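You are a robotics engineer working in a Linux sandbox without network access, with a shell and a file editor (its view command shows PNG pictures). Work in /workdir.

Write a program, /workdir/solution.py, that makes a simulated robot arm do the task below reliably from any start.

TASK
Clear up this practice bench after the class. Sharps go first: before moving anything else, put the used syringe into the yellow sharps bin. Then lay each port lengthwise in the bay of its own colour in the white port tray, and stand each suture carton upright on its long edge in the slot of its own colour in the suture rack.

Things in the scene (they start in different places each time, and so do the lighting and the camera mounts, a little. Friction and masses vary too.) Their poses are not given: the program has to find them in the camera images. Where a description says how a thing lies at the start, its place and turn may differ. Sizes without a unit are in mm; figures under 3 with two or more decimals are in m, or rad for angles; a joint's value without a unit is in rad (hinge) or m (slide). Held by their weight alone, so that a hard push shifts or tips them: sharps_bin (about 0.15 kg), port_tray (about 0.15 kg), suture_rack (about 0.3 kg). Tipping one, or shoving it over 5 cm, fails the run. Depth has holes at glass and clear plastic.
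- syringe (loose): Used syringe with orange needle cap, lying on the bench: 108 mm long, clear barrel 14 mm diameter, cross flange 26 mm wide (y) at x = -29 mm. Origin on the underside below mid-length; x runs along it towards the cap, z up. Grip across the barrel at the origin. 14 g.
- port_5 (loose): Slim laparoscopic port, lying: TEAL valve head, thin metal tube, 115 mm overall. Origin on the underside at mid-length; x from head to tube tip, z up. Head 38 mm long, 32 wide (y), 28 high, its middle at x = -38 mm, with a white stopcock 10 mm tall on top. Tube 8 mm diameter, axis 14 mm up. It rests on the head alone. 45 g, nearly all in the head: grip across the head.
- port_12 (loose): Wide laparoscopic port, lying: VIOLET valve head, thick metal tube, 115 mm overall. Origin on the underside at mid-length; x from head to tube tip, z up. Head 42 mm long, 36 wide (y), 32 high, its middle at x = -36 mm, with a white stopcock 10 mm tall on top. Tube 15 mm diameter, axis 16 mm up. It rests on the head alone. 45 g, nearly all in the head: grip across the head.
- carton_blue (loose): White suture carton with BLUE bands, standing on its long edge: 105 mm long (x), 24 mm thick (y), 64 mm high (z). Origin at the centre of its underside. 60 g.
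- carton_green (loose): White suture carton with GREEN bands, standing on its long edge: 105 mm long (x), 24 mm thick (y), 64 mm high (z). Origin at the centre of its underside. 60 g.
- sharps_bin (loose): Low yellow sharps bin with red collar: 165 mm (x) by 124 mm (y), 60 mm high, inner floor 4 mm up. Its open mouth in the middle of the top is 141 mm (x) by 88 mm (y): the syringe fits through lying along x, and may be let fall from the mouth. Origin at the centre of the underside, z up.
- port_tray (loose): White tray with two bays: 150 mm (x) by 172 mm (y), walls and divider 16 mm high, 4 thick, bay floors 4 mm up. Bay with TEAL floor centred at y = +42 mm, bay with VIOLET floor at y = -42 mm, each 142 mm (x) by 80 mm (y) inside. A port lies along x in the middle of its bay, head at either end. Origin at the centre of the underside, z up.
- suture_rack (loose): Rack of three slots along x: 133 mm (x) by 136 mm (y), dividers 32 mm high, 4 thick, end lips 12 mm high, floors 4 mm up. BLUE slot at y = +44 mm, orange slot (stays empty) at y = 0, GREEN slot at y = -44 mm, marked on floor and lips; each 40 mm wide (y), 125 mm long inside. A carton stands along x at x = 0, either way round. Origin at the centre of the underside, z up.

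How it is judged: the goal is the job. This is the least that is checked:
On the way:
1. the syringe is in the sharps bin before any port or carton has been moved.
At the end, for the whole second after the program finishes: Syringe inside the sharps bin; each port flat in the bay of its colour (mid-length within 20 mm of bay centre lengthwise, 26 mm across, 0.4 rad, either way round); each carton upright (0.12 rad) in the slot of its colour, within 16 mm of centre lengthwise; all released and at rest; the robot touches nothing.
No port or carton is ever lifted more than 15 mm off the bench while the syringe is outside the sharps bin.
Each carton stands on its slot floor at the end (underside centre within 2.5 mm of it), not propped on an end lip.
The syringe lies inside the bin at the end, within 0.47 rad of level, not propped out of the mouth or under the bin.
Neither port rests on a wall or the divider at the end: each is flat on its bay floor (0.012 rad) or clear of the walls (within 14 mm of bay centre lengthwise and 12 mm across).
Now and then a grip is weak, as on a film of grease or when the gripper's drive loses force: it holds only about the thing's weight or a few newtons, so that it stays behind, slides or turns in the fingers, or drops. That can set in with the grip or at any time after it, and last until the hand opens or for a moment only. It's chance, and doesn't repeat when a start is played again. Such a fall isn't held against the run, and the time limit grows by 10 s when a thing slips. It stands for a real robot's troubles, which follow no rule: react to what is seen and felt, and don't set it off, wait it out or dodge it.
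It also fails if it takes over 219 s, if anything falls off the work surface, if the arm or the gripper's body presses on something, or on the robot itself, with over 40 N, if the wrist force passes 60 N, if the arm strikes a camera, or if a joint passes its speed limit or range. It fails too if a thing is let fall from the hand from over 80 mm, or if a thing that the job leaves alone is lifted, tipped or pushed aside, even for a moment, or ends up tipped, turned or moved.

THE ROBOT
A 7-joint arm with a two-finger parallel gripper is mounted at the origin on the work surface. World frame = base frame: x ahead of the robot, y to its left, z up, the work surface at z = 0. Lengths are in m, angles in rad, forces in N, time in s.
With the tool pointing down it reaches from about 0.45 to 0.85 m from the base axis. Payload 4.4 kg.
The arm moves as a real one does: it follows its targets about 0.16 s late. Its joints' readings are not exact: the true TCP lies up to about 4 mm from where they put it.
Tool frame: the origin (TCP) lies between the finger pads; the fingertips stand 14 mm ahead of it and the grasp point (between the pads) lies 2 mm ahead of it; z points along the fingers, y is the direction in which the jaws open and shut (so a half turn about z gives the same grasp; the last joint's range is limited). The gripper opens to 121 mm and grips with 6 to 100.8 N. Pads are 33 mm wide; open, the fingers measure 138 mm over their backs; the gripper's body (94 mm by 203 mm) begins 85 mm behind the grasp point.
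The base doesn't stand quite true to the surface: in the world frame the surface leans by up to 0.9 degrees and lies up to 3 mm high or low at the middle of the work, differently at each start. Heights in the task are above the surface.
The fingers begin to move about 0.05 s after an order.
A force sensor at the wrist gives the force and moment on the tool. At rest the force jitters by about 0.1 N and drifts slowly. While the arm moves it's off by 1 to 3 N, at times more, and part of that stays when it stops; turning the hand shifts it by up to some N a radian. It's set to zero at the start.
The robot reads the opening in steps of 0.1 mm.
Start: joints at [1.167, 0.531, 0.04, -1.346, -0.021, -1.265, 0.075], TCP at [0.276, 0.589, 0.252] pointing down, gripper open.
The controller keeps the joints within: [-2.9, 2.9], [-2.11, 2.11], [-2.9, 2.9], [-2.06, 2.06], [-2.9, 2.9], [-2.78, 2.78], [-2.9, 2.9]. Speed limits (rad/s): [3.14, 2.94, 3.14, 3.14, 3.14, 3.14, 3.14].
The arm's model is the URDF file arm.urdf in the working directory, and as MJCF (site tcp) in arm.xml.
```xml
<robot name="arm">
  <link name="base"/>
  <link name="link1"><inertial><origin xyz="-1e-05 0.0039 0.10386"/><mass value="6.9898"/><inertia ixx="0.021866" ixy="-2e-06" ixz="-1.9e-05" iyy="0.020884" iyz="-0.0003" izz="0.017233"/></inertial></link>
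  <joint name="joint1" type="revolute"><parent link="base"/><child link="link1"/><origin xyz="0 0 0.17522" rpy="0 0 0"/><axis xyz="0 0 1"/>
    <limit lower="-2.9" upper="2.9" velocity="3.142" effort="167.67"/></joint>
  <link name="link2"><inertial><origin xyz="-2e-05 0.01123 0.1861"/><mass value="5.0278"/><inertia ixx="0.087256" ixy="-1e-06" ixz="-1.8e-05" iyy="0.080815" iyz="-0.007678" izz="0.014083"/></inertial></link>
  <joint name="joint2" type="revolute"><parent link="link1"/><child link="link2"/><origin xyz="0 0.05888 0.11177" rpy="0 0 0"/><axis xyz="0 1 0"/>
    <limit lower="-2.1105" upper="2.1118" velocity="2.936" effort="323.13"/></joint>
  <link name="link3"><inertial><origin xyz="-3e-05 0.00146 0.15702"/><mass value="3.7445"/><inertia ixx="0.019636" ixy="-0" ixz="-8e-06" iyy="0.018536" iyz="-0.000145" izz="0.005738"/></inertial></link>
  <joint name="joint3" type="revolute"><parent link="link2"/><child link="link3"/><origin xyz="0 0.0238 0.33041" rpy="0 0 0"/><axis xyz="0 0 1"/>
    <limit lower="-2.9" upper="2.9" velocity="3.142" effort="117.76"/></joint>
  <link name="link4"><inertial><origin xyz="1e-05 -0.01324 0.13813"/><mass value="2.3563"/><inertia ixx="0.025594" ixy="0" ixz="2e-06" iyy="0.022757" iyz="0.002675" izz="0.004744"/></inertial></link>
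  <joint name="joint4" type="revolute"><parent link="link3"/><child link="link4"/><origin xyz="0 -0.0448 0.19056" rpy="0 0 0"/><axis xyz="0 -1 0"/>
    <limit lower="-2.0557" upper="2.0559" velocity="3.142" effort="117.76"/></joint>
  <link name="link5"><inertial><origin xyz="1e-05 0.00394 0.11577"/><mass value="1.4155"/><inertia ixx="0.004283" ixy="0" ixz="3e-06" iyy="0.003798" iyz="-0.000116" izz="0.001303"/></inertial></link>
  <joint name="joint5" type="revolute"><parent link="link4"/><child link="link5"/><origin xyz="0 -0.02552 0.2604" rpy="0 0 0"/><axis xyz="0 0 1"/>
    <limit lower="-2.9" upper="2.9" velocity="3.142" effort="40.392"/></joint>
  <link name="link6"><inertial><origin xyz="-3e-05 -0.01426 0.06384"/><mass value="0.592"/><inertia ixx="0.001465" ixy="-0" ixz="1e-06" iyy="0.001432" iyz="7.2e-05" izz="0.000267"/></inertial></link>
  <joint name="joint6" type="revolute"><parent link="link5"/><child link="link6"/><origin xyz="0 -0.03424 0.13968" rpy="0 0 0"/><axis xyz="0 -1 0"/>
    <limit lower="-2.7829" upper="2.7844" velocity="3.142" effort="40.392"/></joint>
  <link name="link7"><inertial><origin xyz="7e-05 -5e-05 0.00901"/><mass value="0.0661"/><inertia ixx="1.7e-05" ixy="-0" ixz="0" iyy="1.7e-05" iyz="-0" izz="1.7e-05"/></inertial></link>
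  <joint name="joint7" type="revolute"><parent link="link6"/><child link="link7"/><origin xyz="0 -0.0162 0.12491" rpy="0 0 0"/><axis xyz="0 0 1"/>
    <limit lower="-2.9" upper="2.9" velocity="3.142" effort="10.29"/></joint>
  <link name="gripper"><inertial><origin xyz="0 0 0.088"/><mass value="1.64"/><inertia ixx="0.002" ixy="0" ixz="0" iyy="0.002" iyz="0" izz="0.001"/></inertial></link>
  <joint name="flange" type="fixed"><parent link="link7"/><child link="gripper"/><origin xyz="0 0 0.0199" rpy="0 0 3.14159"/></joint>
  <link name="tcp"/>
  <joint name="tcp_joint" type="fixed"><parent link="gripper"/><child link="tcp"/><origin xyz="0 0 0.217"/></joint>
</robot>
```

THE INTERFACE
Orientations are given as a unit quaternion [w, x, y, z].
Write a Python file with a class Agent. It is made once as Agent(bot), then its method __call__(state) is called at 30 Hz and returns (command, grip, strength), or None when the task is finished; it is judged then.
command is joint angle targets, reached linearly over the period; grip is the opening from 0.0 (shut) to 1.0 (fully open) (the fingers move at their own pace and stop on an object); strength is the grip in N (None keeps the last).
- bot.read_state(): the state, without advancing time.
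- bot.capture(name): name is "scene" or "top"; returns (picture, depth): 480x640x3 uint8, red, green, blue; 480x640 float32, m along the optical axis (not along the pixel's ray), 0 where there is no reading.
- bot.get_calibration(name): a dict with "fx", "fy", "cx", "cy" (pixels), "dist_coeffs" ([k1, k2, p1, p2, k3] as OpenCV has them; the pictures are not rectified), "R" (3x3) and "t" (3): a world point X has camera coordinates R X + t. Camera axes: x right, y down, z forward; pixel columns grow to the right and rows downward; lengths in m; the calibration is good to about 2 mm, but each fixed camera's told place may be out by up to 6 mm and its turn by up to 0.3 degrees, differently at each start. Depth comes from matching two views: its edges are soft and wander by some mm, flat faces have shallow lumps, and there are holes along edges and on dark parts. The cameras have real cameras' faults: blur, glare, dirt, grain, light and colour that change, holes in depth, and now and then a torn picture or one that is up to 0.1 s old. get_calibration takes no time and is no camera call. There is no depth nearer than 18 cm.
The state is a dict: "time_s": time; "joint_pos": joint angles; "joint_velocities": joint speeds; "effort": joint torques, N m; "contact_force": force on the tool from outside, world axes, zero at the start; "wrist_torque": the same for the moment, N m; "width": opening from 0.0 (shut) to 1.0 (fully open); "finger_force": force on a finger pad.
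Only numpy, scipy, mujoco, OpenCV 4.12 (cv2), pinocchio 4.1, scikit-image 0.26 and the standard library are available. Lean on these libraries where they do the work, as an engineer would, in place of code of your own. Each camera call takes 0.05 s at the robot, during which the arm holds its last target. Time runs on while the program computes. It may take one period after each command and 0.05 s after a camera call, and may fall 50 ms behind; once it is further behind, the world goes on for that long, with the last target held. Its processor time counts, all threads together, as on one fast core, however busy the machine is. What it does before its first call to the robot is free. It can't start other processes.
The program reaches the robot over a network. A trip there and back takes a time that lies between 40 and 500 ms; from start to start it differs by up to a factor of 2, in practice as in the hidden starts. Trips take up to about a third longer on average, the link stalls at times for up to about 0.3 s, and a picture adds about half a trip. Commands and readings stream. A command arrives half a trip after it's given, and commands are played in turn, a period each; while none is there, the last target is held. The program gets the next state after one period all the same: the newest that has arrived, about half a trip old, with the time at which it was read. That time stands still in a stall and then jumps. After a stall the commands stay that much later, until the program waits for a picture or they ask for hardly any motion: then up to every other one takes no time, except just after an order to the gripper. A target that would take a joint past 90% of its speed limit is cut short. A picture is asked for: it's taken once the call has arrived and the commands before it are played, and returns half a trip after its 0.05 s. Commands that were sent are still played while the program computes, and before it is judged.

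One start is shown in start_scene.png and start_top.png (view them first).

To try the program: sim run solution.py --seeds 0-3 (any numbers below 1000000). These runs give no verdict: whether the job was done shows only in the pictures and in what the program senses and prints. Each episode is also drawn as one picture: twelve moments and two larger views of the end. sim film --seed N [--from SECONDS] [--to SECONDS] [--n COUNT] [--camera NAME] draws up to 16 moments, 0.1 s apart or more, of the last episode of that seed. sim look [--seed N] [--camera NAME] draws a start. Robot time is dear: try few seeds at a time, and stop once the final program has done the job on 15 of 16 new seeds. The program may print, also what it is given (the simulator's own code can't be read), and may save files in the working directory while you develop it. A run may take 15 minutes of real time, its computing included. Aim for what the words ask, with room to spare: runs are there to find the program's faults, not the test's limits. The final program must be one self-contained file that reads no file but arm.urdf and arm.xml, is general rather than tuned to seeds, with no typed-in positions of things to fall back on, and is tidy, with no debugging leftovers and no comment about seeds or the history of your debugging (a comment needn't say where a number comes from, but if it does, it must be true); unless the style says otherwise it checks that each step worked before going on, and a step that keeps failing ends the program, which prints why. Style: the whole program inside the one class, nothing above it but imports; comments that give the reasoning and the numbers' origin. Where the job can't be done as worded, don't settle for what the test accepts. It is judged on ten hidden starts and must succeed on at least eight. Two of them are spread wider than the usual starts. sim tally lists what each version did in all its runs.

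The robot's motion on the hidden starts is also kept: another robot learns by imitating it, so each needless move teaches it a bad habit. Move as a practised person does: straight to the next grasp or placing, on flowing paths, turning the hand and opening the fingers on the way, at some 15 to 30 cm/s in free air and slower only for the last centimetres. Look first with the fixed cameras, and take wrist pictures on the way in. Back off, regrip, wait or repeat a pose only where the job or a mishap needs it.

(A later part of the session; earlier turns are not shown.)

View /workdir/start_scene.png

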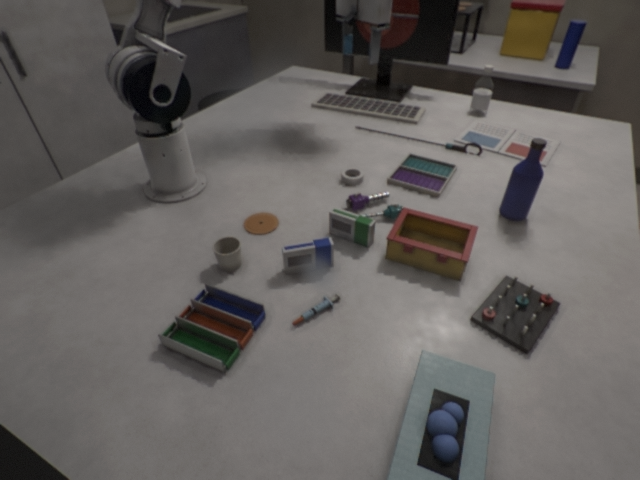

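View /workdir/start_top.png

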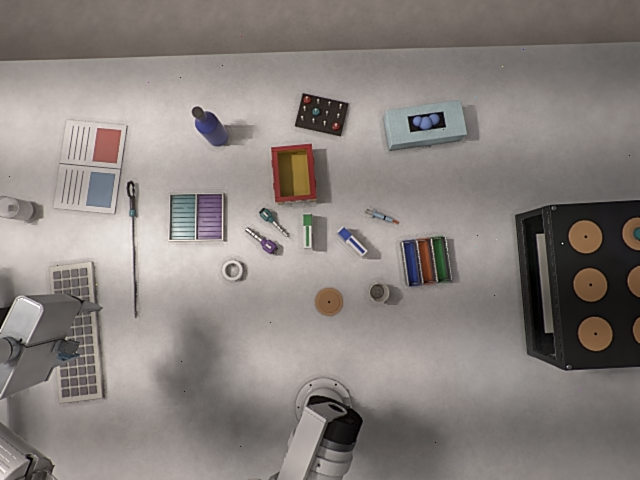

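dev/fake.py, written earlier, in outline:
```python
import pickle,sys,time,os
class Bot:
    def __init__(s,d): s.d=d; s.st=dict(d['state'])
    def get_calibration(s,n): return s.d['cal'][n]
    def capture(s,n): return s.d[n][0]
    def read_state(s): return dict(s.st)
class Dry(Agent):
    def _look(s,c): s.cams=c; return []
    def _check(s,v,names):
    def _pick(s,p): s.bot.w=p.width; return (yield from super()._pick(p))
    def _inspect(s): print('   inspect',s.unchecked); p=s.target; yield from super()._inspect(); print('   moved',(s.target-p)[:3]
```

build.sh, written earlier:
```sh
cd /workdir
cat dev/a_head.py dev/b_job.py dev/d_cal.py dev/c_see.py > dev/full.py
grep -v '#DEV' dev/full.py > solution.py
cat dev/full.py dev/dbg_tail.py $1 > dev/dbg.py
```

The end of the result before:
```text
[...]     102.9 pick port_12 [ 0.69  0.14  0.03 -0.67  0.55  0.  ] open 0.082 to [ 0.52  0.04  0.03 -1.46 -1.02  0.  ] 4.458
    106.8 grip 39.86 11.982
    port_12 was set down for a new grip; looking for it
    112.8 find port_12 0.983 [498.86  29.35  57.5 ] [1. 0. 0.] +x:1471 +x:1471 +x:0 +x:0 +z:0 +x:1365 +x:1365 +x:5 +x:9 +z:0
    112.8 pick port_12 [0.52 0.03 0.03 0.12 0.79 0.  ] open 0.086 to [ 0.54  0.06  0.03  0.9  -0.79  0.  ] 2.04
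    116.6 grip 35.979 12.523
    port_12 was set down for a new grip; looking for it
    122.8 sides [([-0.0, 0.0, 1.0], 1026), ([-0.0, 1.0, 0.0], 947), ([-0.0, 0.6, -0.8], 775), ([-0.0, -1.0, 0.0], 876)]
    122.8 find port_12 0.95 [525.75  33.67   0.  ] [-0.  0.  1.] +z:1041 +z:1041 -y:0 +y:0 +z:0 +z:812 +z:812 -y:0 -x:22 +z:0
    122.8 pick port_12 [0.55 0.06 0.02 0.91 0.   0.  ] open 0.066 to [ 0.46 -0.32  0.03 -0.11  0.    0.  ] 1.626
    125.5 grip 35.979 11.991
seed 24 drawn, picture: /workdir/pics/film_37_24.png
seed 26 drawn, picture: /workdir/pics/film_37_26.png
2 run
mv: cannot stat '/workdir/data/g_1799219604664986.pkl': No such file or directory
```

```bash
cd /workdir; rm -f data/g_*; cat > dev/t11.py <<'E'
import sys; sys.path.insert(0,'dev'); sys.argv=['',0,0]
from fake import *
from fake import _Base
ims=[]
for sd in (0,2,5,9,13,15):
    d=pickle.load(open(f'data/s{sd}.pkl','rb')); b=Bot(d); a=_Base(b); a.note=lambda *x:0; a.state=b.st; a.joints=b.st['joint_pos']; a._first_look()
    c=a.cameras[1]; P=a._cloud(c,cv2.medianBlur(d['scene'][0][1],5))[c.back_height>0]; H=np.zeros(a.GRID_SHAPE); np.maximum.at(H,a._cells(P),P[:,2])
    lab,n=ndimage.label(cv2.dilate((a.clutter>.005).astype('u1'),np.ones((3,3))))
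    print(sd,[(a.grid[lab==i].mean(0).round(2).tolist(),round(a.clutter[lab==i].max()*1e3),round(H[lab==i].max()*1e3)) for i in range(1,n+1) if (lab==i).sum()>40 and abs(a.grid[lab==i].mean(0)[1])<.55])
    ims.append(np.hstack([cv2.resize(cv2.applyColorMap(np.clip(h[::-1,::-1][20:150,40:300]/.1*255,0,255).astype('u1'),cv2.COLORMAP_TURBO),None,fx=2,fy=2,interpolation=0) for h in(a.clutter,H)]))
cv2.imwrite('pics/v.png',np.vstack([np.hstack(ims[i:i+2]) for i in(0,2,4)]))
E
python dev/t11.py
```

View /workdir/pics/v.png

```text
0 [([0.32, 0.32], 42, 53), ([0.34, -0.32], 16, 21), ([0.84, 0.03], 22, 27), ([0.85, 0.38], 203, 205), ([0.87, -0.34], 84, 87)]
2 [([0.35, -0.31], 36, 53), ([0.44, 0.15], 17, 19), ([0.81, 0.35], 200, 204), ([0.87, -0.34], 84, 87), ([0.89, 0.15], 23, 28)]
5 [([0.4, -0.28], 35, 52), ([0.44, 0.33], 14, 20), ([0.86, -0.34], 81, 89), ([0.85, 0.31], 197, 201), ([0.86, 0.09], 25, 26)]
9 [([0.33, 0.28], 40, 52), ([0.4, -0.27], 16, 21), ([0.87, -0.34], 84, 87), ([0.85, 0.35], 201, 205), ([0.9, 0.11], 24, 27)]
13 [([0.37, 0.29], 35, 57), ([0.4, -0.25], 18, 23), ([0.87, -0.34], 84, 88), ([0.88, 0.39], 204, 204), ([0.9, 0.05], 23, 28)]
15 [([0.22, -0.34], 37, 51), ([0.36, 0.31], 15, 24), ([0.86, -0.33], 81, 88), ([0.86, 0.1], 26, 26), ([0.88, 0.37], 200, 202)]
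```

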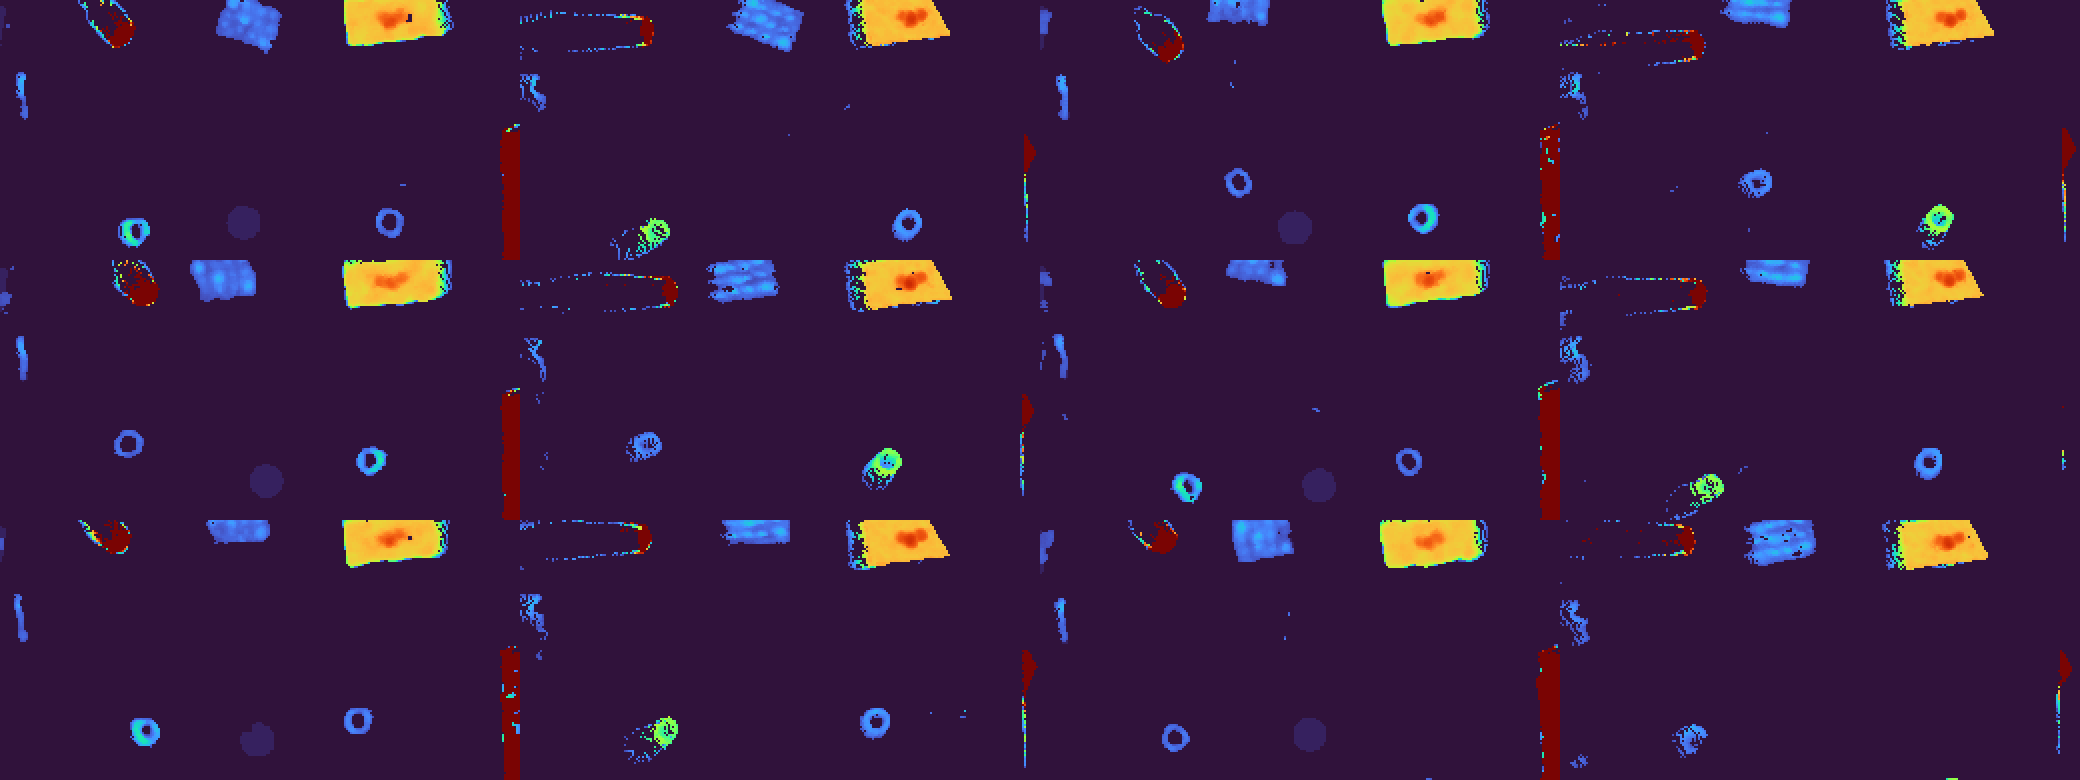

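```bash
cd /workdir && ls . dev && wc -l dev/a_head.py dev/b_job.py dev/d_cal.py dev/c_see.py && sh dev/build.sh && cat dev/a_head.py
```

```bash
cd /workdir && cat dev/b_job.py
```

```bash
cd /workdir && cat dev/d_cal.py dev/c_see.py
```

```text
.:
arm.urdf
arm.xml
data
dev
pics
solution.py
start_scene.png
start_top.png

dev:
a_head.py
b_job.py
build.sh
c_see.py
d_cal.py
dbg.py
dbg_tail.py
drop.py
ed.py
fake.py
full.py
grab.log
grab.py
grab.sh
hand.py
mosaic.py
peak.py
probe.py
probe.sh
reach.py
replay.py
run.sh
shots.py
t1.py
t10.py
t11.py
t2.py
t3.py
t4.py
t5.py
t6.py
t7.py
t8.py
t9.py
tip.py
trace.py
v2.py
v3.py
v4.py
view.py
  107 dev/a_head.py
  627 dev/b_job.py
  289 dev/d_cal.py
  338 dev/c_see.py
 1361 total
import itertools
from types import SimpleNamespace

import cv2
import mujoco
import numpy as np
from scipy import ndimage
from scipy.spatial.transform import Rotation


class Agent:
    """Clears the practice bench: syringe to the bin, then ports to the tray and cartons to the rack.

    Everything is planned in the bench frame, whose plane z = 0 is the bench as the cameras see it.
    Poses are 4x4 matrices; a hand target is (x, y, z, heading, tilt about the jaws' axis, roll).
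    Things are found by drawing simple models of them and matching the drawing to both cameras.
    The arm is too stiff to feel for the bench, so the hand's body is measured in the same
    pictures, which ties the bench frame to the joint readings.
    The job is a generator that yields once a period; its steps check their own outcome.
    """

    PERIOD = 1 / 30
    CAMERAS = ("top", "scene")
    HOLDERS = ("bin", "tray", "rack")

    # From the task: `spot` is where the thing's origin belongs in its holder, `middle` the centre of
    # the part to grip and `half` that part's half sizes. Chosen: `tips` is the fingertips' least
    # height over the underside (well below the barrel's axis on the syringe), `fall` the gap left
    # under it at release, and `spare` how far each jaw opens in the holder.
    ITEMS = {
        "syringe": SimpleNamespace(holder="bin", spot=(0, 0, 0.004), middle=(0.003, 0, 0.007),
                                   half=(0.03, 0.007, 0.007), tips=0.0035, fall=0.014, spare=0.012),
        "port_5": SimpleNamespace(holder="tray", spot=(0, 0.042, 0.004), middle=(-0.038, 0, 0.014),
                                  half=(0.019, 0.016, 0.014), tips=0.006, fall=0.0025, spare=0.006),
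        "port_12": SimpleNamespace(holder="tray", spot=(0, -0.042, 0.004), middle=(-0.036, 0, 0.016),
                                   half=(0.021, 0.018, 0.016), tips=0.006, fall=0.0025, spare=0.006),
        "carton_blue": SimpleNamespace(holder="rack", spot=(0, 0.044, 0.004), middle=(0, 0, 0.032),
                                       half=(0.0525, 0.012, 0.032), tips=0.005, fall=0.0025, spare=0.014),
        "carton_green": SimpleNamespace(holder="rack", spot=(0, -0.044, 0.004), middle=(0, 0, 0.032),
                                        half=(0.0525, 0.012, 0.032), tips=0.005, fall=0.0025, spare=0.014)}

    # The gripper, from the task: full opening, fingertips ahead of the TCP, a finger's thickness.
    STROKE, TIP, FINGER = 0.121, 0.014, 0.0085
    # Twenty times the heaviest thing's weight, yet a thing that meets something slides in the
    # fingers long before the wrist's 60 N.
    STRENGTH = 12.0
    # Speeds in free air, m/s and rad/s.
    SPEED, TURN_SPEED = 0.29, 1.7
    # Where things are looked for: the stated 0.45 to 0.85 m, widened for things that have fallen.
    REACH = (0.3, 0.9)
    MIDDLE = np.array([0.58, 0, 0])

    # Red, green and blue as a share of the bench's own, read from camera pictures.
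    COLOURS = {
        "white": (1.0, 1.0, 1.0), "grey": (0.6, 0.6, 0.6), "black": (0.2, 0.2, 0.2),
        "red": (1.0, 0.38, 0.4), "yellow": (0.9, 0.8, 0.36), "orange": (0.87, 0.5, 0.35),
        "teal": (0.32, 0.56, 0.59), "violet": (0.48, 0.32, 0.63), "blue": (0.32, 0.42, 0.82),
        "green": (0.35, 0.66, 0.4), "clear": (0.82, 1.0, 1.14)}
    # About twice the top camera's measured depth noise.
    HEIGHT_UNIT = 0.007
    # Match scores. Things in plain view score 0.86 or more, and down to 0.7 when half hidden or
    # behind dirt on the lens; but so can a pose that is only partly right.
    GOOD_MATCH, FAIR_MATCH = 0.82, 0.62
    HEADINGS = np.linspace(0, 2 * np.pi, 36, endpoint=False)

    # Plan grid: the part of the bench that the hand can come near, in 5 mm cells.
    CELL = 0.005
    GRID_ORIGIN = np.array([0.1, -0.85])
    GRID_SHAPE = (180, 340)

    def __init__(self, bot):
        cv2.setNumThreads(1)
        self.bot = bot
        self._build_model()
        # Offsets within a pixel that spread evenly over any small patch of the picture.
        row, column = np.indices((480, 640))
        self.dither = np.dstack([(row * 0.7549 + column * 0.5698) % 1 - 0.5,
                                 (row * 0.4302 + column * 0.2451) % 1 - 0.5, 0 * row])
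        self.grid = np.dstack(np.indices(self.GRID_SHAPE) + 0.5) * self.CELL + self.GRID_ORIGIN
        radius = np.linalg.norm(self.grid, axis=2)
        self.within = (radius > self.REACH[0]) & (radius < self.REACH[1])
        self.cameras = self.clutter = None
        self.poses = {}         # where each thing was last seen or put
        self.footprints = {}    # each thing's heights on the plan grid, with the pose they are for
        self.placed = set()     # things put in their place
        self.unchecked = set()  # those of them not yet seen there
        self.stale = set()      # things that a fall may have knocked, not seen since
        self.hidden = set()     # things in place where no camera can see them
        self.stray = None       # a thing that has fallen or was set down on the way
        self.link, self.doubt = np.zeros(14), None
        self.hand_seen_close = False
        self.state = self.joints = self.target = None
        self.opening = self.STROKE
        self.job = self._job()

    def __call__(self, state):
        self.state = state
        if self.joints is None:
            self.joints = np.array(state["joint_pos"], float)
        try:
            next(self.job)
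        except StopIteration:
            return None
        except RuntimeError as reason:
            print(f"Giving up: {reason}")
            return None
        return self.joints.copy(), self.opening / self.STROKE, self.STRENGTH
```

```text

    # ------------------------------------------------------------------ the job

    def _job(self):
        self._first_look()
        tries = dict.fromkeys(self.ITEMS, 0)
        while True:
            waiting = [name for name in self.ITEMS if name not in self.placed]
            if not waiting and not self.unchecked:
                return
            plan = (yield from self._choose(["syringe"] if "syringe" in waiting else waiting)) if waiting else None
            # Nothing else is touched until the syringe has been seen in the bin.
            if plan is None or ("syringe" in self.unchecked and not plan.shows_syringe):
                yield from self._inspect(plan)
                continue
            if plan.name in self.stale:
                yield from self._recover(plan.name, "may have been knocked")
                continue
            # Righting a fallen thing takes up to four moves; as many again are allowed for slips.
            tries[plan.name] += 1
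            if tries[plan.name] > 8:
                raise RuntimeError(f"{plan.name} is still not in its place after 8 tries")
            if (yield from self._pick(plan)):
                yield from self._place(plan)

    def _choose(self, names):
        """The next move: the one that starts the shortest round, unless a neighbour crowds it.
        A stray thing goes first, since it may be lying on others."""
        def route(order):
            stops = [self.target[:2]]
            for name in order:
                stops += [self.poses[name][:2, 3], self._home(name)[:2, 3]]
            return np.linalg.norm(np.diff(stops, axis=0), axis=1).sum()

        plans = []
        for name in sorted(names, key=lambda name: name != self.stray):
            plan = self._plan(name)
            if plan is not None:
                state = {"joint_pos": plan.joints, "width": plan.opening / self.STROKE}
                plan.shows_syringe = "syringe" in self.unchecked and bool(self._cameras_on("syringe", state))
                plan.cost += min(route(order) for order in itertools.permutations(names) if order[0] == name) / self.SPEED
                plan.cost += 2 * ("syringe" in self.unchecked and not plan.shows_syringe)
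                plans.append(plan)
                if name == self.stray:
                    break
            yield
        if not plans:
            raise RuntimeError(f"there is no room or reach to move {' or '.join(names)}")
        return min(plans, key=lambda plan: plan.cost)

    def _pick(self, plan):
        """Go to a thing and grip it. After any trouble, look again and return False."""
        name, heights = plan.name, self._obstacles()
        boxes = self._hand_boxes(max(self.opening, plan.opening))
        self.note("pick", name, plan.grasp, "open", plan.opening, "to", plan.release, plan.cost)  #DEV
        if not self.hand_seen_close:
            # The fingertips must pass 3.5 mm over the bench, which needs the hand measured on the spot.
            hover = plan.grasp.copy()
            hover[2] = max(hover[2] + 0.025, self._safe_height(hover[None], self._hand_boxes(plan.opening), heights)[0] + 0.012)
            yield from self._follow(self._arch(hover, boxes, heights, 0.012), opening=plan.opening, landing=0.4)
            yield from self._wait(0.2)
            self._look(self.cameras)
            self.hand_seen_close = True
        if (yield from self._follow(self._arch(plan.grasp, boxes, heights, 0.015), self._felt, plan.opening, 0.2)):
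            return (yield from self._recover(name, "was not reached, the hand met something"))
        yield from self._wait(0.1)
        # One picture checks what was put down before. It is taken while the fingers shut, except
        # that they stay open until the syringe has been seen in the bin.
        if "syringe" not in self.unchecked:
            self.opening = 0.0
            yield
        amiss = self._check(self._look(self._best_camera()), self.unchecked) if self.unchecked else None
        if amiss or "syringe" in self.unchecked:
            yield from self._let_go(plan.opening)
            return (yield from self._recover(amiss or "syringe", "was not seen in its place"))
        for _ in range(3):
            self.opening = 0.0
            yield from self._await(lambda: self.state["finger_force"] > 2 or self._width() < plan.width + 0.002, 2.0)
            yield from self._await(lambda: self.state["finger_force"] > 0.9 * self.STRENGTH, 0.3)
            self.note("grip", self._width() * 1000, self.state["finger_force"])  #DEV
            # A thing that is only to be set down again may be held askew, by two edges.
            if abs(self._width() - plan.width) > 0.003 + 2 * plan.slack * (not plan.home):
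                break
            if self.state["finger_force"] > 0.7 * self.STRENGTH:
                return True
            print(f"The grip on {name} feels weak; gripping again")
            yield from self._let_go(plan.opening)
        yield from self._let_go(plan.opening)
        return (yield from self._recover(name, "was not gripped firmly"))

    def _place(self, plan):
        """Carry the gripped thing to its release pose, feeling for it all the way, and let go."""
        name, width = plan.name, self._width()
        held = min(width, plan.width)
        # Ordered only just narrower than the thing, the fingers cannot snap shut above it if it
        # slides out on the way down, and then be driven onto it before the loss is reported.
        self.opening = held - 0.002
        start = self.poses.pop(name)
        boxes, heights = self._hand_boxes(width, self._apply(plan.held, self.hull[name])), self._obstacles()
        # 25 mm to spare under the load is about as far as it can slide without leaving the fingers.
        for margin in (0.025, 0.05):
            path = self._arch(plan.release, boxes, heights, margin, 0.02)
            trouble = yield from self._follow(path, lambda: self._felt(held), landing=0.15)
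            arrived = np.linalg.norm(self.target[:2] - plan.release[:2]) < 0.01
            if trouble != "met something" or arrived:
                break
            yield from self._follow(np.array([self.target, self.target + (0, 0, 0.03, 0, 0, 0)]))
            yield from self._await(lambda: not self._felt(), 1.0)
        else:
            raise RuntimeError(f"{name} keeps meeting something on its way")
        if not trouble:
            # The arm is 0.16 s behind its targets.
            yield from self._wait(0.2)
            trouble = self._felt(held)
        self.note("release", name, trouble, self._width() * 1000, self.state["finger_force"], self.state["contact_force"])  #DEV
        self.opening = plan.release_opening
        if trouble == "slipped out":
            fallen = self._tool(self.state["joint_pos"]) @ plan.held
            stayed = np.linalg.norm((fallen - start)[:2, 3]) < 0.02
            self.poses[name] = start if stayed else fallen
            yield from self._recover(name, trouble, likely=stayed)
            return
        yield from self._wait(0.1)
        # Jaws that stayed wide across a rolled port have jammed on its edges instead of squaring it.
        askew = np.linalg.inv(self._hand_pose(plan.grasp)) @ start
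        jammed = width > plan.width + 0.003 and abs(askew[1, :3]).max() < 0.95
        self.poses[name] = self._settled(name, self._hand_pose(plan.release) @ (askew if jammed else plan.held))
        if plan.home and not trouble:
            self.placed.add(name)
            self.unchecked.add(name)
        else:
            yield from self._recover(name, trouble or "was set down for a new grip")

    def _width(self):
        return self.state["width"] * self.STROKE

    def _felt(self, held=None):
        """Trouble that can be felt, if any. Free motion and gripping read up to 8 N at the wrist."""
        if held is not None and self._width() < held - 0.001 and self.state["finger_force"] < 0.5:
            return "slipped out"
        return "met something" if np.linalg.norm(self.state["contact_force"]) > 16 else None

    def _let_go(self, opening):
        self.opening = opening
        yield
        yield from self._await(lambda: self._width() > opening - 0.003, 1.5)

    def _await(self, condition, patience):
        end = self.state["time_s"] + patience
        while not condition() and self.state["time_s"] < end:
            yield

    def _wait(self, seconds):
        for _ in range(round(seconds / self.PERIOD)):
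            yield

    # ------------------------------------------------------------------ checking and recovering

    def _home(self, name):
        return self.poses[self.ITEMS[name].holder] @ self._pose(self.ITEMS[name].spot)

    def _at_home(self, name, pose):
        """Whether a pose is in place: tighter than the task asks, by more than the 2 mm error of seeing."""
        local = np.linalg.inv(self._home(name)) @ pose
        if name == "syringe":
            middle = self._apply(local, self.ITEMS[name].middle)
            return (abs(middle) < (0.06, 0.055, 0.025)).all() and abs(local[2, 0]) < 0.35
        return (abs(local[:3, 3]) < (0.008, 0.009, 0.002)).all() and local[2, 2] > 0.997 and abs(local[1, 0]) < 0.2

    def _in_sight(self, camera, points, state, thing=None):
        """Which points lie in a camera's picture clear of the arm. If they belong to a thing, given
        as (name, pose), they must be clear of other things and of the clutter too."""
        self._stage({**self.poses, **dict([thing] if thing else [])}, state)
        eye, pixels = camera.pose[:3, 3].copy(), self._project(camera, points)
        clear = (self._cast(eye, points - eye, arm=True)[2] == 0) & ((pixels > 5) & (pixels < (635, 475))).all(1)
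        if thing:
            column, row = np.clip(pixels, 0, (639, 479)).astype(int).T
            clear &= np.isin(self._cast(eye, points - eye)[2], (0, self.model.body(thing[0]).id))
            clear &= camera.back_height[row, column] < points[:, 2] + 0.01
        return clear

    def _cameras_on(self, name, state, pose=None):
        """The cameras that see nearly the whole length of a thing."""
        pose = self.poses[name] if pose is None else pose
        low, high = self.extent[name].min(0), self.extent[name].max(0)
        spine = self._apply(pose, (low + high) / 2 + np.outer(np.linspace(-0.45, 0.45, 7), (high - low) * (1, 0, 0)))
        return [camera for camera in self.cameras if self._in_sight(camera, spine, state, (name, pose)).sum() >= 6]

    def _best_camera(self):
        """The camera that sees most of the unchecked things, the syringe before all, as a list."""
        state = {"joint_pos": self.joints, "width": self.state["width"]}
        votes = [camera.name for name in self.unchecked
                 for camera in self._cameras_on(name, state) * (9 if name == "syringe" else 1)]
        return [max(self.cameras, key=lambda camera: votes.count(camera.name))]

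    def _refit(self, name, views):
        """A thing's fit from its last pose in the views that show it, or None if none does."""
        views = [view for view in views if any(view.camera is camera for camera in self._cameras_on(name, view.state))]
        return self._fit(name, self.poses[name], views) if views else None

    def _check(self, views, names):
        """Tick off the things seen in place. Returns one that is in view but not in place, if any."""
        for name in sorted(names):
            fit = self._refit(name, views)
            if fit is not None:
                self.note("check", name, fit.score, (np.linalg.inv(self._home(name)) @ fit.pose)[:2, 3] * 1000)  #DEV
                if fit.score < self.GOOD_MATCH or not self._at_home(name, fit.pose):
                    return name
                self.poses[name] = fit.pose
                self.unchecked.discard(name)
                self.stale.discard(name)
        return None

    def _inspect(self, plan):
        """Lift the hand to where the unchecked things show, on the way to the next grip if there
        is one, and check all that is in view."""
        before = len(self.unchecked)
        yield from self._step_aside(lambda state: np.mean([bool(self._cameras_on(name, state)) for name in self.unchecked]),
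                                    self.target if plan is None else plan.grasp)
        amiss = self._check(self._look(self.cameras), self.placed - self.hidden)
        if amiss:
            yield from self._recover(amiss, "was not seen in its place")
        elif len(self.unchecked) == before:
            yield from self._recover(min(self.unchecked), "is out of sight", likely=False)

    def _step_aside(self, shown, onward):
        """Take the hand to where `shown`, a share from 0 to 1, is high, by the least detour on
        the way to the target `onward`."""
        def detour(place):
            return (np.linalg.norm(place - self.target[:2]) + 1.1 * np.linalg.norm(place - onward[:2])) / 2

        ring = np.array([np.cos(np.arange(6) * np.pi / 3), np.sin(np.arange(6) * np.pi / 3)]).T
        places = [*np.linspace(self.target[:2], onward[:2], 4), *(onward[:2] + 0.07 * ring), *(onward[:2] + 0.14 * ring)]
        places += [0.55 * np.array([np.cos(bearing), np.sin(bearing)]) for bearing in np.arange(-0.8, 1.21, 0.25)]
        best, least = None, np.inf
        for place in sorted(places, key=detour):
            if detour(place) >= least:
                break
            # At 0.15 m the fingertips clear a thing that has landed on its end.
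            bearing = np.arctan2(place[1], place[0])
            target = np.r_[place, max(self.target[2], 0.15), np.clip(onward[3], bearing - 2.5, bearing + 2.5), 0, 0]
            joints = self._trace(self.target, self.joints, target)
            if joints is not None:
                cost = detour(place) + 3 * (1 - shown({"joint_pos": joints, "width": self.opening / self.STROKE}))
                best, least = (target, cost) if cost < least else (best, least)
        if best is None:
            raise RuntimeError("the arm has no way out of the cameras' view")
        boxes, heights = self._hand_boxes(self.opening), self._obstacles()
        best[2] = max(best[2], self._safe_height(best[None], boxes, heights)[0] + 0.02)
        yield from self._follow(self._arch(best, boxes, heights, 0.02, 0.03), landing=0.6)
        yield from self._wait(0.2)

    def _recover(self, name, what, likely=True):
        """Find a thing again, and any neighbours that it may have knocked. `likely` says that it
        is probably still at its last pose. Returns False, for the step that has failed."""
        print(f"{name} {what}; looking for it")
        last = self.poses[name]
        nearby = {other for other, pose in self.poses.items() if np.linalg.norm((pose - last)[:2, 3]) < 0.2} - {name}
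        spots = self.grid[::8, ::8][self.within[::8, ::8]]
        spots = np.c_[spots, np.zeros(len(spots))]
        # Where it may be: mostly within some 10 cm, and less so wherever the top camera has looked.
< truncated lines 262-398 >
...- depth - half[jaw] - 0.02, 0.011 * (jaw == 0), 0.025)
                    options = [(abs(tilt - lean) * 4 + 40 * abs(shift) + 150 * lift, tilt,
                                middle + up * (tips + lift + self._corner_drop(tilt - lean)) + np.cross(np.cross(up, ahead), up) * shift)
                               for tilt in {np.clip(lean, -0.6, 0.6), lean / 2 - 0.3, lean / 2 + 0.3}
                               for shift in {0, slide, -slide} for lift in {0, 0.013 * (0.01 < depth < 0.02)}]
                for cost, tilt, point in options:
                    grasp = np.r_[point[:2], max(point[2], lowest + self._corner_drop(tilt)), heading, tilt, 0]
                    held = np.linalg.inv(self._hand_pose(grasp)) @ squared
                    # A port's tube must not reach the hand's body, which starts 83 mm behind the TCP.
                    reaching = self._apply(held, self.hull[name])
                    if not ((reaching[:, 2] < -0.078) & (abs(reaching[:, 0]) < 0.036)).any():
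                        yield SimpleNamespace(
                            name=name, grasp=grasp, held=held, width=2 * half[jaw], new_top=new_top, release_tilt=tilt - lean,
                            slack=slack, home=top[2] > 0 and jaw == 1,
                            cost=base_cost + cost + 0.25 * abs(heading - self.target[3]))

    def _add_release(self, grip, heights):
        """Complete a grip with its cheapest release, in its holder or on the bench; False if there is none."""
        name, item = grip.name, self.ITEMS[grip.name]
        if grip.home:
            # Beside something tall the hand's 203 mm body only fits if it leans sideways. The thing
            # then rocks flat when let go, which a carton does from up to 0.36 rad and a port from 0.8.
            home, most = self._home(name), 0.25 if item.holder == "rack" else 0.5
            anchor, fall, spare = np.array([0, 0, 0.014]), item.fall, item.spare
            options = [(4 * abs(roll), home[:3, 3], heading, np.clip(grip.release_tilt, -0.45, 0.45), roll)
                       for heading in self._headings(self._heading(home), home[:3, 3])
                       for roll in np.linspace(-most, most, 11)]
            loose = self._obstacles(name, item.holder)
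        else:
            anchor, fall, spare, loose = self.extent[name].mean(0), 0.002, 0.008 + grip.slack, heights
            options = [(cost, spot, heading, grip.release_tilt, 0) for cost, spot in self._free_spots(heights, grip.grasp[:2])
                       for turn in np.arange(4) * np.pi / 4 for heading in self._headings(grip.grasp[3] + turn, spot)]
        grip.release_opening = min(grip.width + 2 * spare, self.STROKE)
        boxes = self._hand_boxes(grip.release_opening, self._apply(grip.held, self.hull[name]))
        following = self._next_turn(name, grip.new_top)[1]
        best, least = None, np.inf
        for cost, spot, heading, tilt, roll in sorted((option[0] + 0.25 * abs(option[2] - grip.grasp[3]), tuple(option[1]), *option[2:]) for option in options):
            if cost >= least:
                break
            release = np.array([0, 0, 0, heading, tilt, roll])
            goal = self._hand_pose(release) @ grip.held
            release[:2] = spot[:2] - self._apply(goal, anchor)[:2]
            release[2] = spot[2] + max(fall - self._apply(goal, self.hull[name])[:, 2].min(), 0.003 - self._lowest(release, boxes[:2]))
            # The next turn needs the hand to lean the way that axis points, and it cannot lean towards the base.
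            cost += 10 * max(0, -(goal[:2, :3] @ following) @ spot[:2] / np.hypot(*spot[:2]) - 0.1) * (following @ grip.new_top < 1)
            around = self._standing(heights, release[:2])
            body_room = min(self._clearance(release, boxes[2:-1], around), self._lowest(release, boxes[2:-1]) - 0.005)
            cost += 500 * max(0, 0.009 - body_room)
            if (cost < least and body_room > 0.002 and self._clearance(release, boxes[:2], around) > -0.001
                    and self._clearance(release, boxes[-1:], self._standing(loose, release[:2])) > 0
                    and self._trace(grip.grasp, grip.joints, release) is not None):
                best, least = release, cost
        if best is None:
            return False
        grip.release, grip.release_cost, grip.cost = best, least, grip.cost + least
        return True

    def _free_spots(self, heights, near):
        """A few places on the bare bench with room for a thing and the fingers, each with a cost."""
        room = ndimage.distance_transform_edt(heights == 0) * self.CELL
        radius = np.linalg.norm(self.grid, axis=2)
        cost = 4 * np.linalg.norm(self.grid - near, axis=2) + 100 * np.maximum(0, 0.09 - room)
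        cost[(radius < 0.5) | (radius > 0.7) | (abs(self.grid[..., 1]) > 0.42)] = np.inf
        spots = []
        for _ in range(3):
            cell = np.unravel_index(cost.argmin(), cost.shape)
            spots.append((cost[cell], np.r_[self.grid[cell], 0]))
            cost[np.linalg.norm(self.grid - self.grid[cell], axis=2) < 0.1] = np.inf
        return spots

    def _floor(self, point):
        """The height of what a thing would lie on at a point: a holder's 4 mm floor or the bench."""
        return 0.004 * any((abs(self._apply(np.linalg.inv(self.poses[name]), point)) < self.extent[name].max(0))[:2].all()
                           for name in self.HOLDERS if name in self.poses)

    def _rests(self, name):
        """The ways in which a thing can lie on a flat surface, as turns from upright."""
        quarter = np.pi / 2
        if name.startswith("carton"):
            return [self._pose(x=roll * quarter) for roll in range(4)] + [self._pose(y=quarter), self._pose(y=-quarter)]
        if name.startswith("port"):
            # Upside down it tips onto its 10 mm stopcock and an edge 13 mm aside, 0.65 rad from level.
            return [self._pose(x=roll) for roll in (0, quarter, -quarter, 2.5, -2.5)] + [self._pose(y=-quarter)]
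        return [np.eye(4)]

    def _settled(self, name, pose):
        """The nearest pose in which a thing rests on the bench or a holder's floor."""
        middle, flat = self.extent[name].mean(0), self._pose(z=self._heading(pose))
        if len(self._rests(name)) > 1:
            top = max((rest[2, :3] for rest in self._rests(name)), key=lambda top: top @ pose[2, :3])
            flat[:3, :3] = Rotation.align_vectors((0, 0, 1), pose[:3, :3] @ top)[0].as_matrix() @ pose[:3, :3]
        place = self._apply(pose, middle)
        flat[:2, 3] = (place - self._apply(flat, middle))[:2]
        flat[2, 3] = self._floor(place) - self._apply(flat, self.hull[name])[:, 2].min()
        return flat

    # ------------------------------------------------------------------ finding things

    def _capture(self, cameras):
        shots = [(camera, *self.bot.capture(camera.name), self.bot.read_state()) for camera in cameras]
        self.state = shots[-1][-1]
        return shots

    def _look(self, cameras):
        """Take pictures, and use the hand in them to correct the link to the arm."""
        views = [self._develop(*shot) for shot in self._capture(cameras)]
        for view in views:
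            self._measure_hand(view)
        self._sync_target()
        return views

    def _first_look(self):
        """Find the bench and all the things, bring the cameras to agree, and map the clutter."""
        for _ in range(3):
            self.cameras = [self._make_camera(name) for name in self.CAMERAS]
            self.poses = {}
            shots = self._capture(self.cameras)
            for camera, _, depth, _ in shots:
                self._level(camera, depth)
            views = [self._develop(*shot) for shot in shots]
            plan = self._plan_view(views[0], self._view_features(views[0]))
            # The holders are big enough to be matched in the scene camera before it is corrected.
            for names, used, blurs in ((self.HOLDERS, views[:1], (4, 3, 2, 1.5, 1)), (self.ITEMS, views, (1.5, 1, 1))):
                for name in names:
                    fits = [self._fit(name, pose, used) for pose in self._candidates(name, np.eye(4), plan, 4, 0.15)]
                    fit = max(fits, key=lambda fit: fit.worth, default=None)
                    self.note("first", name, [round(f.score, 2) for f in fits], fit.score) if fit.score < 0.85 else 0  #DEV
                    if fit is not None and fit.score > self.FAIR_MATCH:
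                        self.poses[name] = self._fit(name, fit.pose, views[:1], blurs=(1, 1)).pose
                self._register(views[1], blurs)
            if len(self.poses) == len(self.extent):
                break
        else:
            raise RuntimeError(f"{' and '.join(sorted(set(self.extent) - set(self.poses)))} cannot be found")
        for name in self.extent:
            self.poses[name] = self._fit(name, self.poses[name], views, blurs=(1, 1)).pose
        self._start_link()
        for view in views:
            self._measure_hand(view)
        self._sync_target()
        self._map_clutter(views)

    def _covered(self, view, arm, grow):
        """The pixels of a view that the arm, or else the known things, cover, grown by some pixels."""
        self._stage(self.poses, view.state)
        rays = view.camera.rays[1::3, 1::3] @ view.camera.pose[:3, :3].T
        mask = (self._cast(view.camera.pose[:3, 3].copy(), rays, arm)[2] > 0).astype(np.uint8)
        return cv2.dilate(cv2.resize(mask, (640, 480), interpolation=cv2.INTER_NEAREST), np.ones((2 * grow + 1,) * 2)) > 0

    def _map_clutter(self, views):
        """Keep the look and the heights of everything that is neither the arm nor one of the job's things."""
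        self.clutter = np.zeros(self.GRID_SHAPE)
        for view in views:
            camera = view.camera
            # The median removes speckle; what is left under 8 mm is the noise of the bare bench.
            depth = cv2.medianBlur(view.depth, 5)
            points = self._cloud(camera, depth)
            camera.unmapped = self._covered(view, True, 7)
            other = ~camera.unmapped & ~self._covered(view, False, 4)
            raised = other & (depth > 0) & (points[..., 2] > 0.008)
            coloured = other & (np.linalg.norm(self._chroma(cv2.blur(view.rgb, (5, 5))), axis=2) > 0.15)
            camera.back_height[raised] = points[raised, 2]
            camera.back_rgb[raised | coloured] = view.rgb[raised | coloured]
            if camera.name == "top":
                # Flat things show only by colour. They get a token height, so that nothing is set down on them.
                self.clutter[self._cells(points[coloured & (depth > 0)])] = 0.002
                np.maximum.at(self.clutter, self._cells(points[raised]), points[raised, 2])
        self.clutter[[0, -1]] = self.clutter[:, [0, -1]] = 0

    def _changes(self, view):
        """A plan of what is new in a view: neither a known thing, nor the arm, nor clutter."""
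        camera = view.camera
        expected = self._features(camera.back_rgb, camera.back_height, np.ones_like(view.valid), 0.7, 0.7)
        for name, pose in self.poses.items():
            patch = self._patch(view, name, pose, 4)
            expected[patch.window] = self._draw(patch, self.poses, 0.7)[0]
        seen = self._view_features(view)
        change = seen - expected
        new = cv2.blur(np.linalg.norm(change * (0.5, 0.5, 1), axis=2), (3, 3)) > 1
        new &= ~self._covered(view, True, 7) & ~camera.unmapped
        # On a coloured floor a thing shows partly by its own colour and partly by hiding the floor's.
        return self._plan_view(view, (seen - expected * (0.6, 0.6, 1)).astype(np.float32) * new[..., None])

    def _best_side(self, name, fit, views, flat):
        """Choose among the turns about its length that leave a thing's outline alike. Only a stripe
        or a stopcock tells them apart, so they are compared on the very same spot."""
        axis = np.array([0, 0, self.ITEMS[name].middle[2]])
        sides = []
        for roll in np.arange(0, 2 * np.pi, np.pi / 2 if name.startswith("port") else np.pi):
            pose = fit.pose @ self._pose(axis, x=roll) @ self._pose(-axis)
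            pose = self._settled(name, pose) if flat else pose
            side = self._fit(name, pose, views, blurs=(0.7,))
            side.pose = pose
            sides.append(side)
        self.note("sides", [(s.pose[2, :3].round(1).tolist(), round(s.explained)) for s in sides])  #DEV
        return max(sides, key=lambda side: side.explained)

    def _find(self, name, views):
        """Search for a thing that may lie any way up and on anything. Keeps and returns its pose,
        or returns None and leaves the last one."""
        hint = self.poses.pop(name)
        plan = self._changes(views[0])
        rests = self._rests(name)
        starts = [hint, self._settled(name, hint)]
        for rest in rests:
            corners = self._apply(rest, self.extent[name])
            rest = self._pose(np.r_[-corners.mean(0)[:2], -corners[:, 2].min()]) @ rest
            starts += self._candidates(name, rest, plan, 3 if len(rests) > 1 else 10, 0.3)
        # A quick fit sorts the starts; the best few are then freed to tilt.
        fits = sorted((self._fit(name, pose, views, (0, 1, 2, 5), (3, 2.5, 2, 1.5)) for pose in starts), key=lambda fit: -fit.worth)
        fits = [self._fit(name, fit.pose, views, range(6), (2, 2, 1.5, 1.5, 1, 1, 1)) for fit in fits[:5]]
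        flat = [self._fit(name, self._settled(name, fit.pose), views, blurs=(1.5, 1, 1)) for fit in fits]
        # Lying flat is far likelier than a slight tilt.
        for fit in flat:
            fit.worth *= 1.07
        best = max(flat if name in self.HOLDERS else flat + fits, key=lambda fit: fit.worth)
        expected = self._alike(name, best.pose, hint)
        if expected and name.startswith("port") and hint[2, 0] > 0.99:
            # A port on its cap hardly shows its heading, so the one it was set down with stands.
            best = self._fit(name, hint, views, (0, 1))
        elif len(rests) > 1:
            best = self._best_side(name, best, views, any(best is fit for fit in flat))
        self.note("find", name, best.score, best.pose[:3, 3] * 1000, best.pose[2, :3], ' '.join('%s%s%d' % ('-+'[int(self._top(f.pose).sum() > 0)], 'xyz'[abs(f.pose[2, :3]).argmax()] + ':', f.worth) for f in flat + fits))  #DEV
        # Seen only in part, or by the scene camera alone where it was not expected, it may be misjudged.
        cameras = [camera.name for camera in self._cameras_on(name, views[0].state, best.pose)]
        sure = "top" in cameras or (cameras and expected) or (name == "syringe" and self._at_home(name, best.pose))
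        # The best of many tries must clear a higher bar than a thing checked where it is expected.
        sure = sure and best.score > self.FAIR_MATCH + 0.1 * (not expected)
        self.poses[name] = best.pose if sure else hint
        return best.pose if sure else None
```

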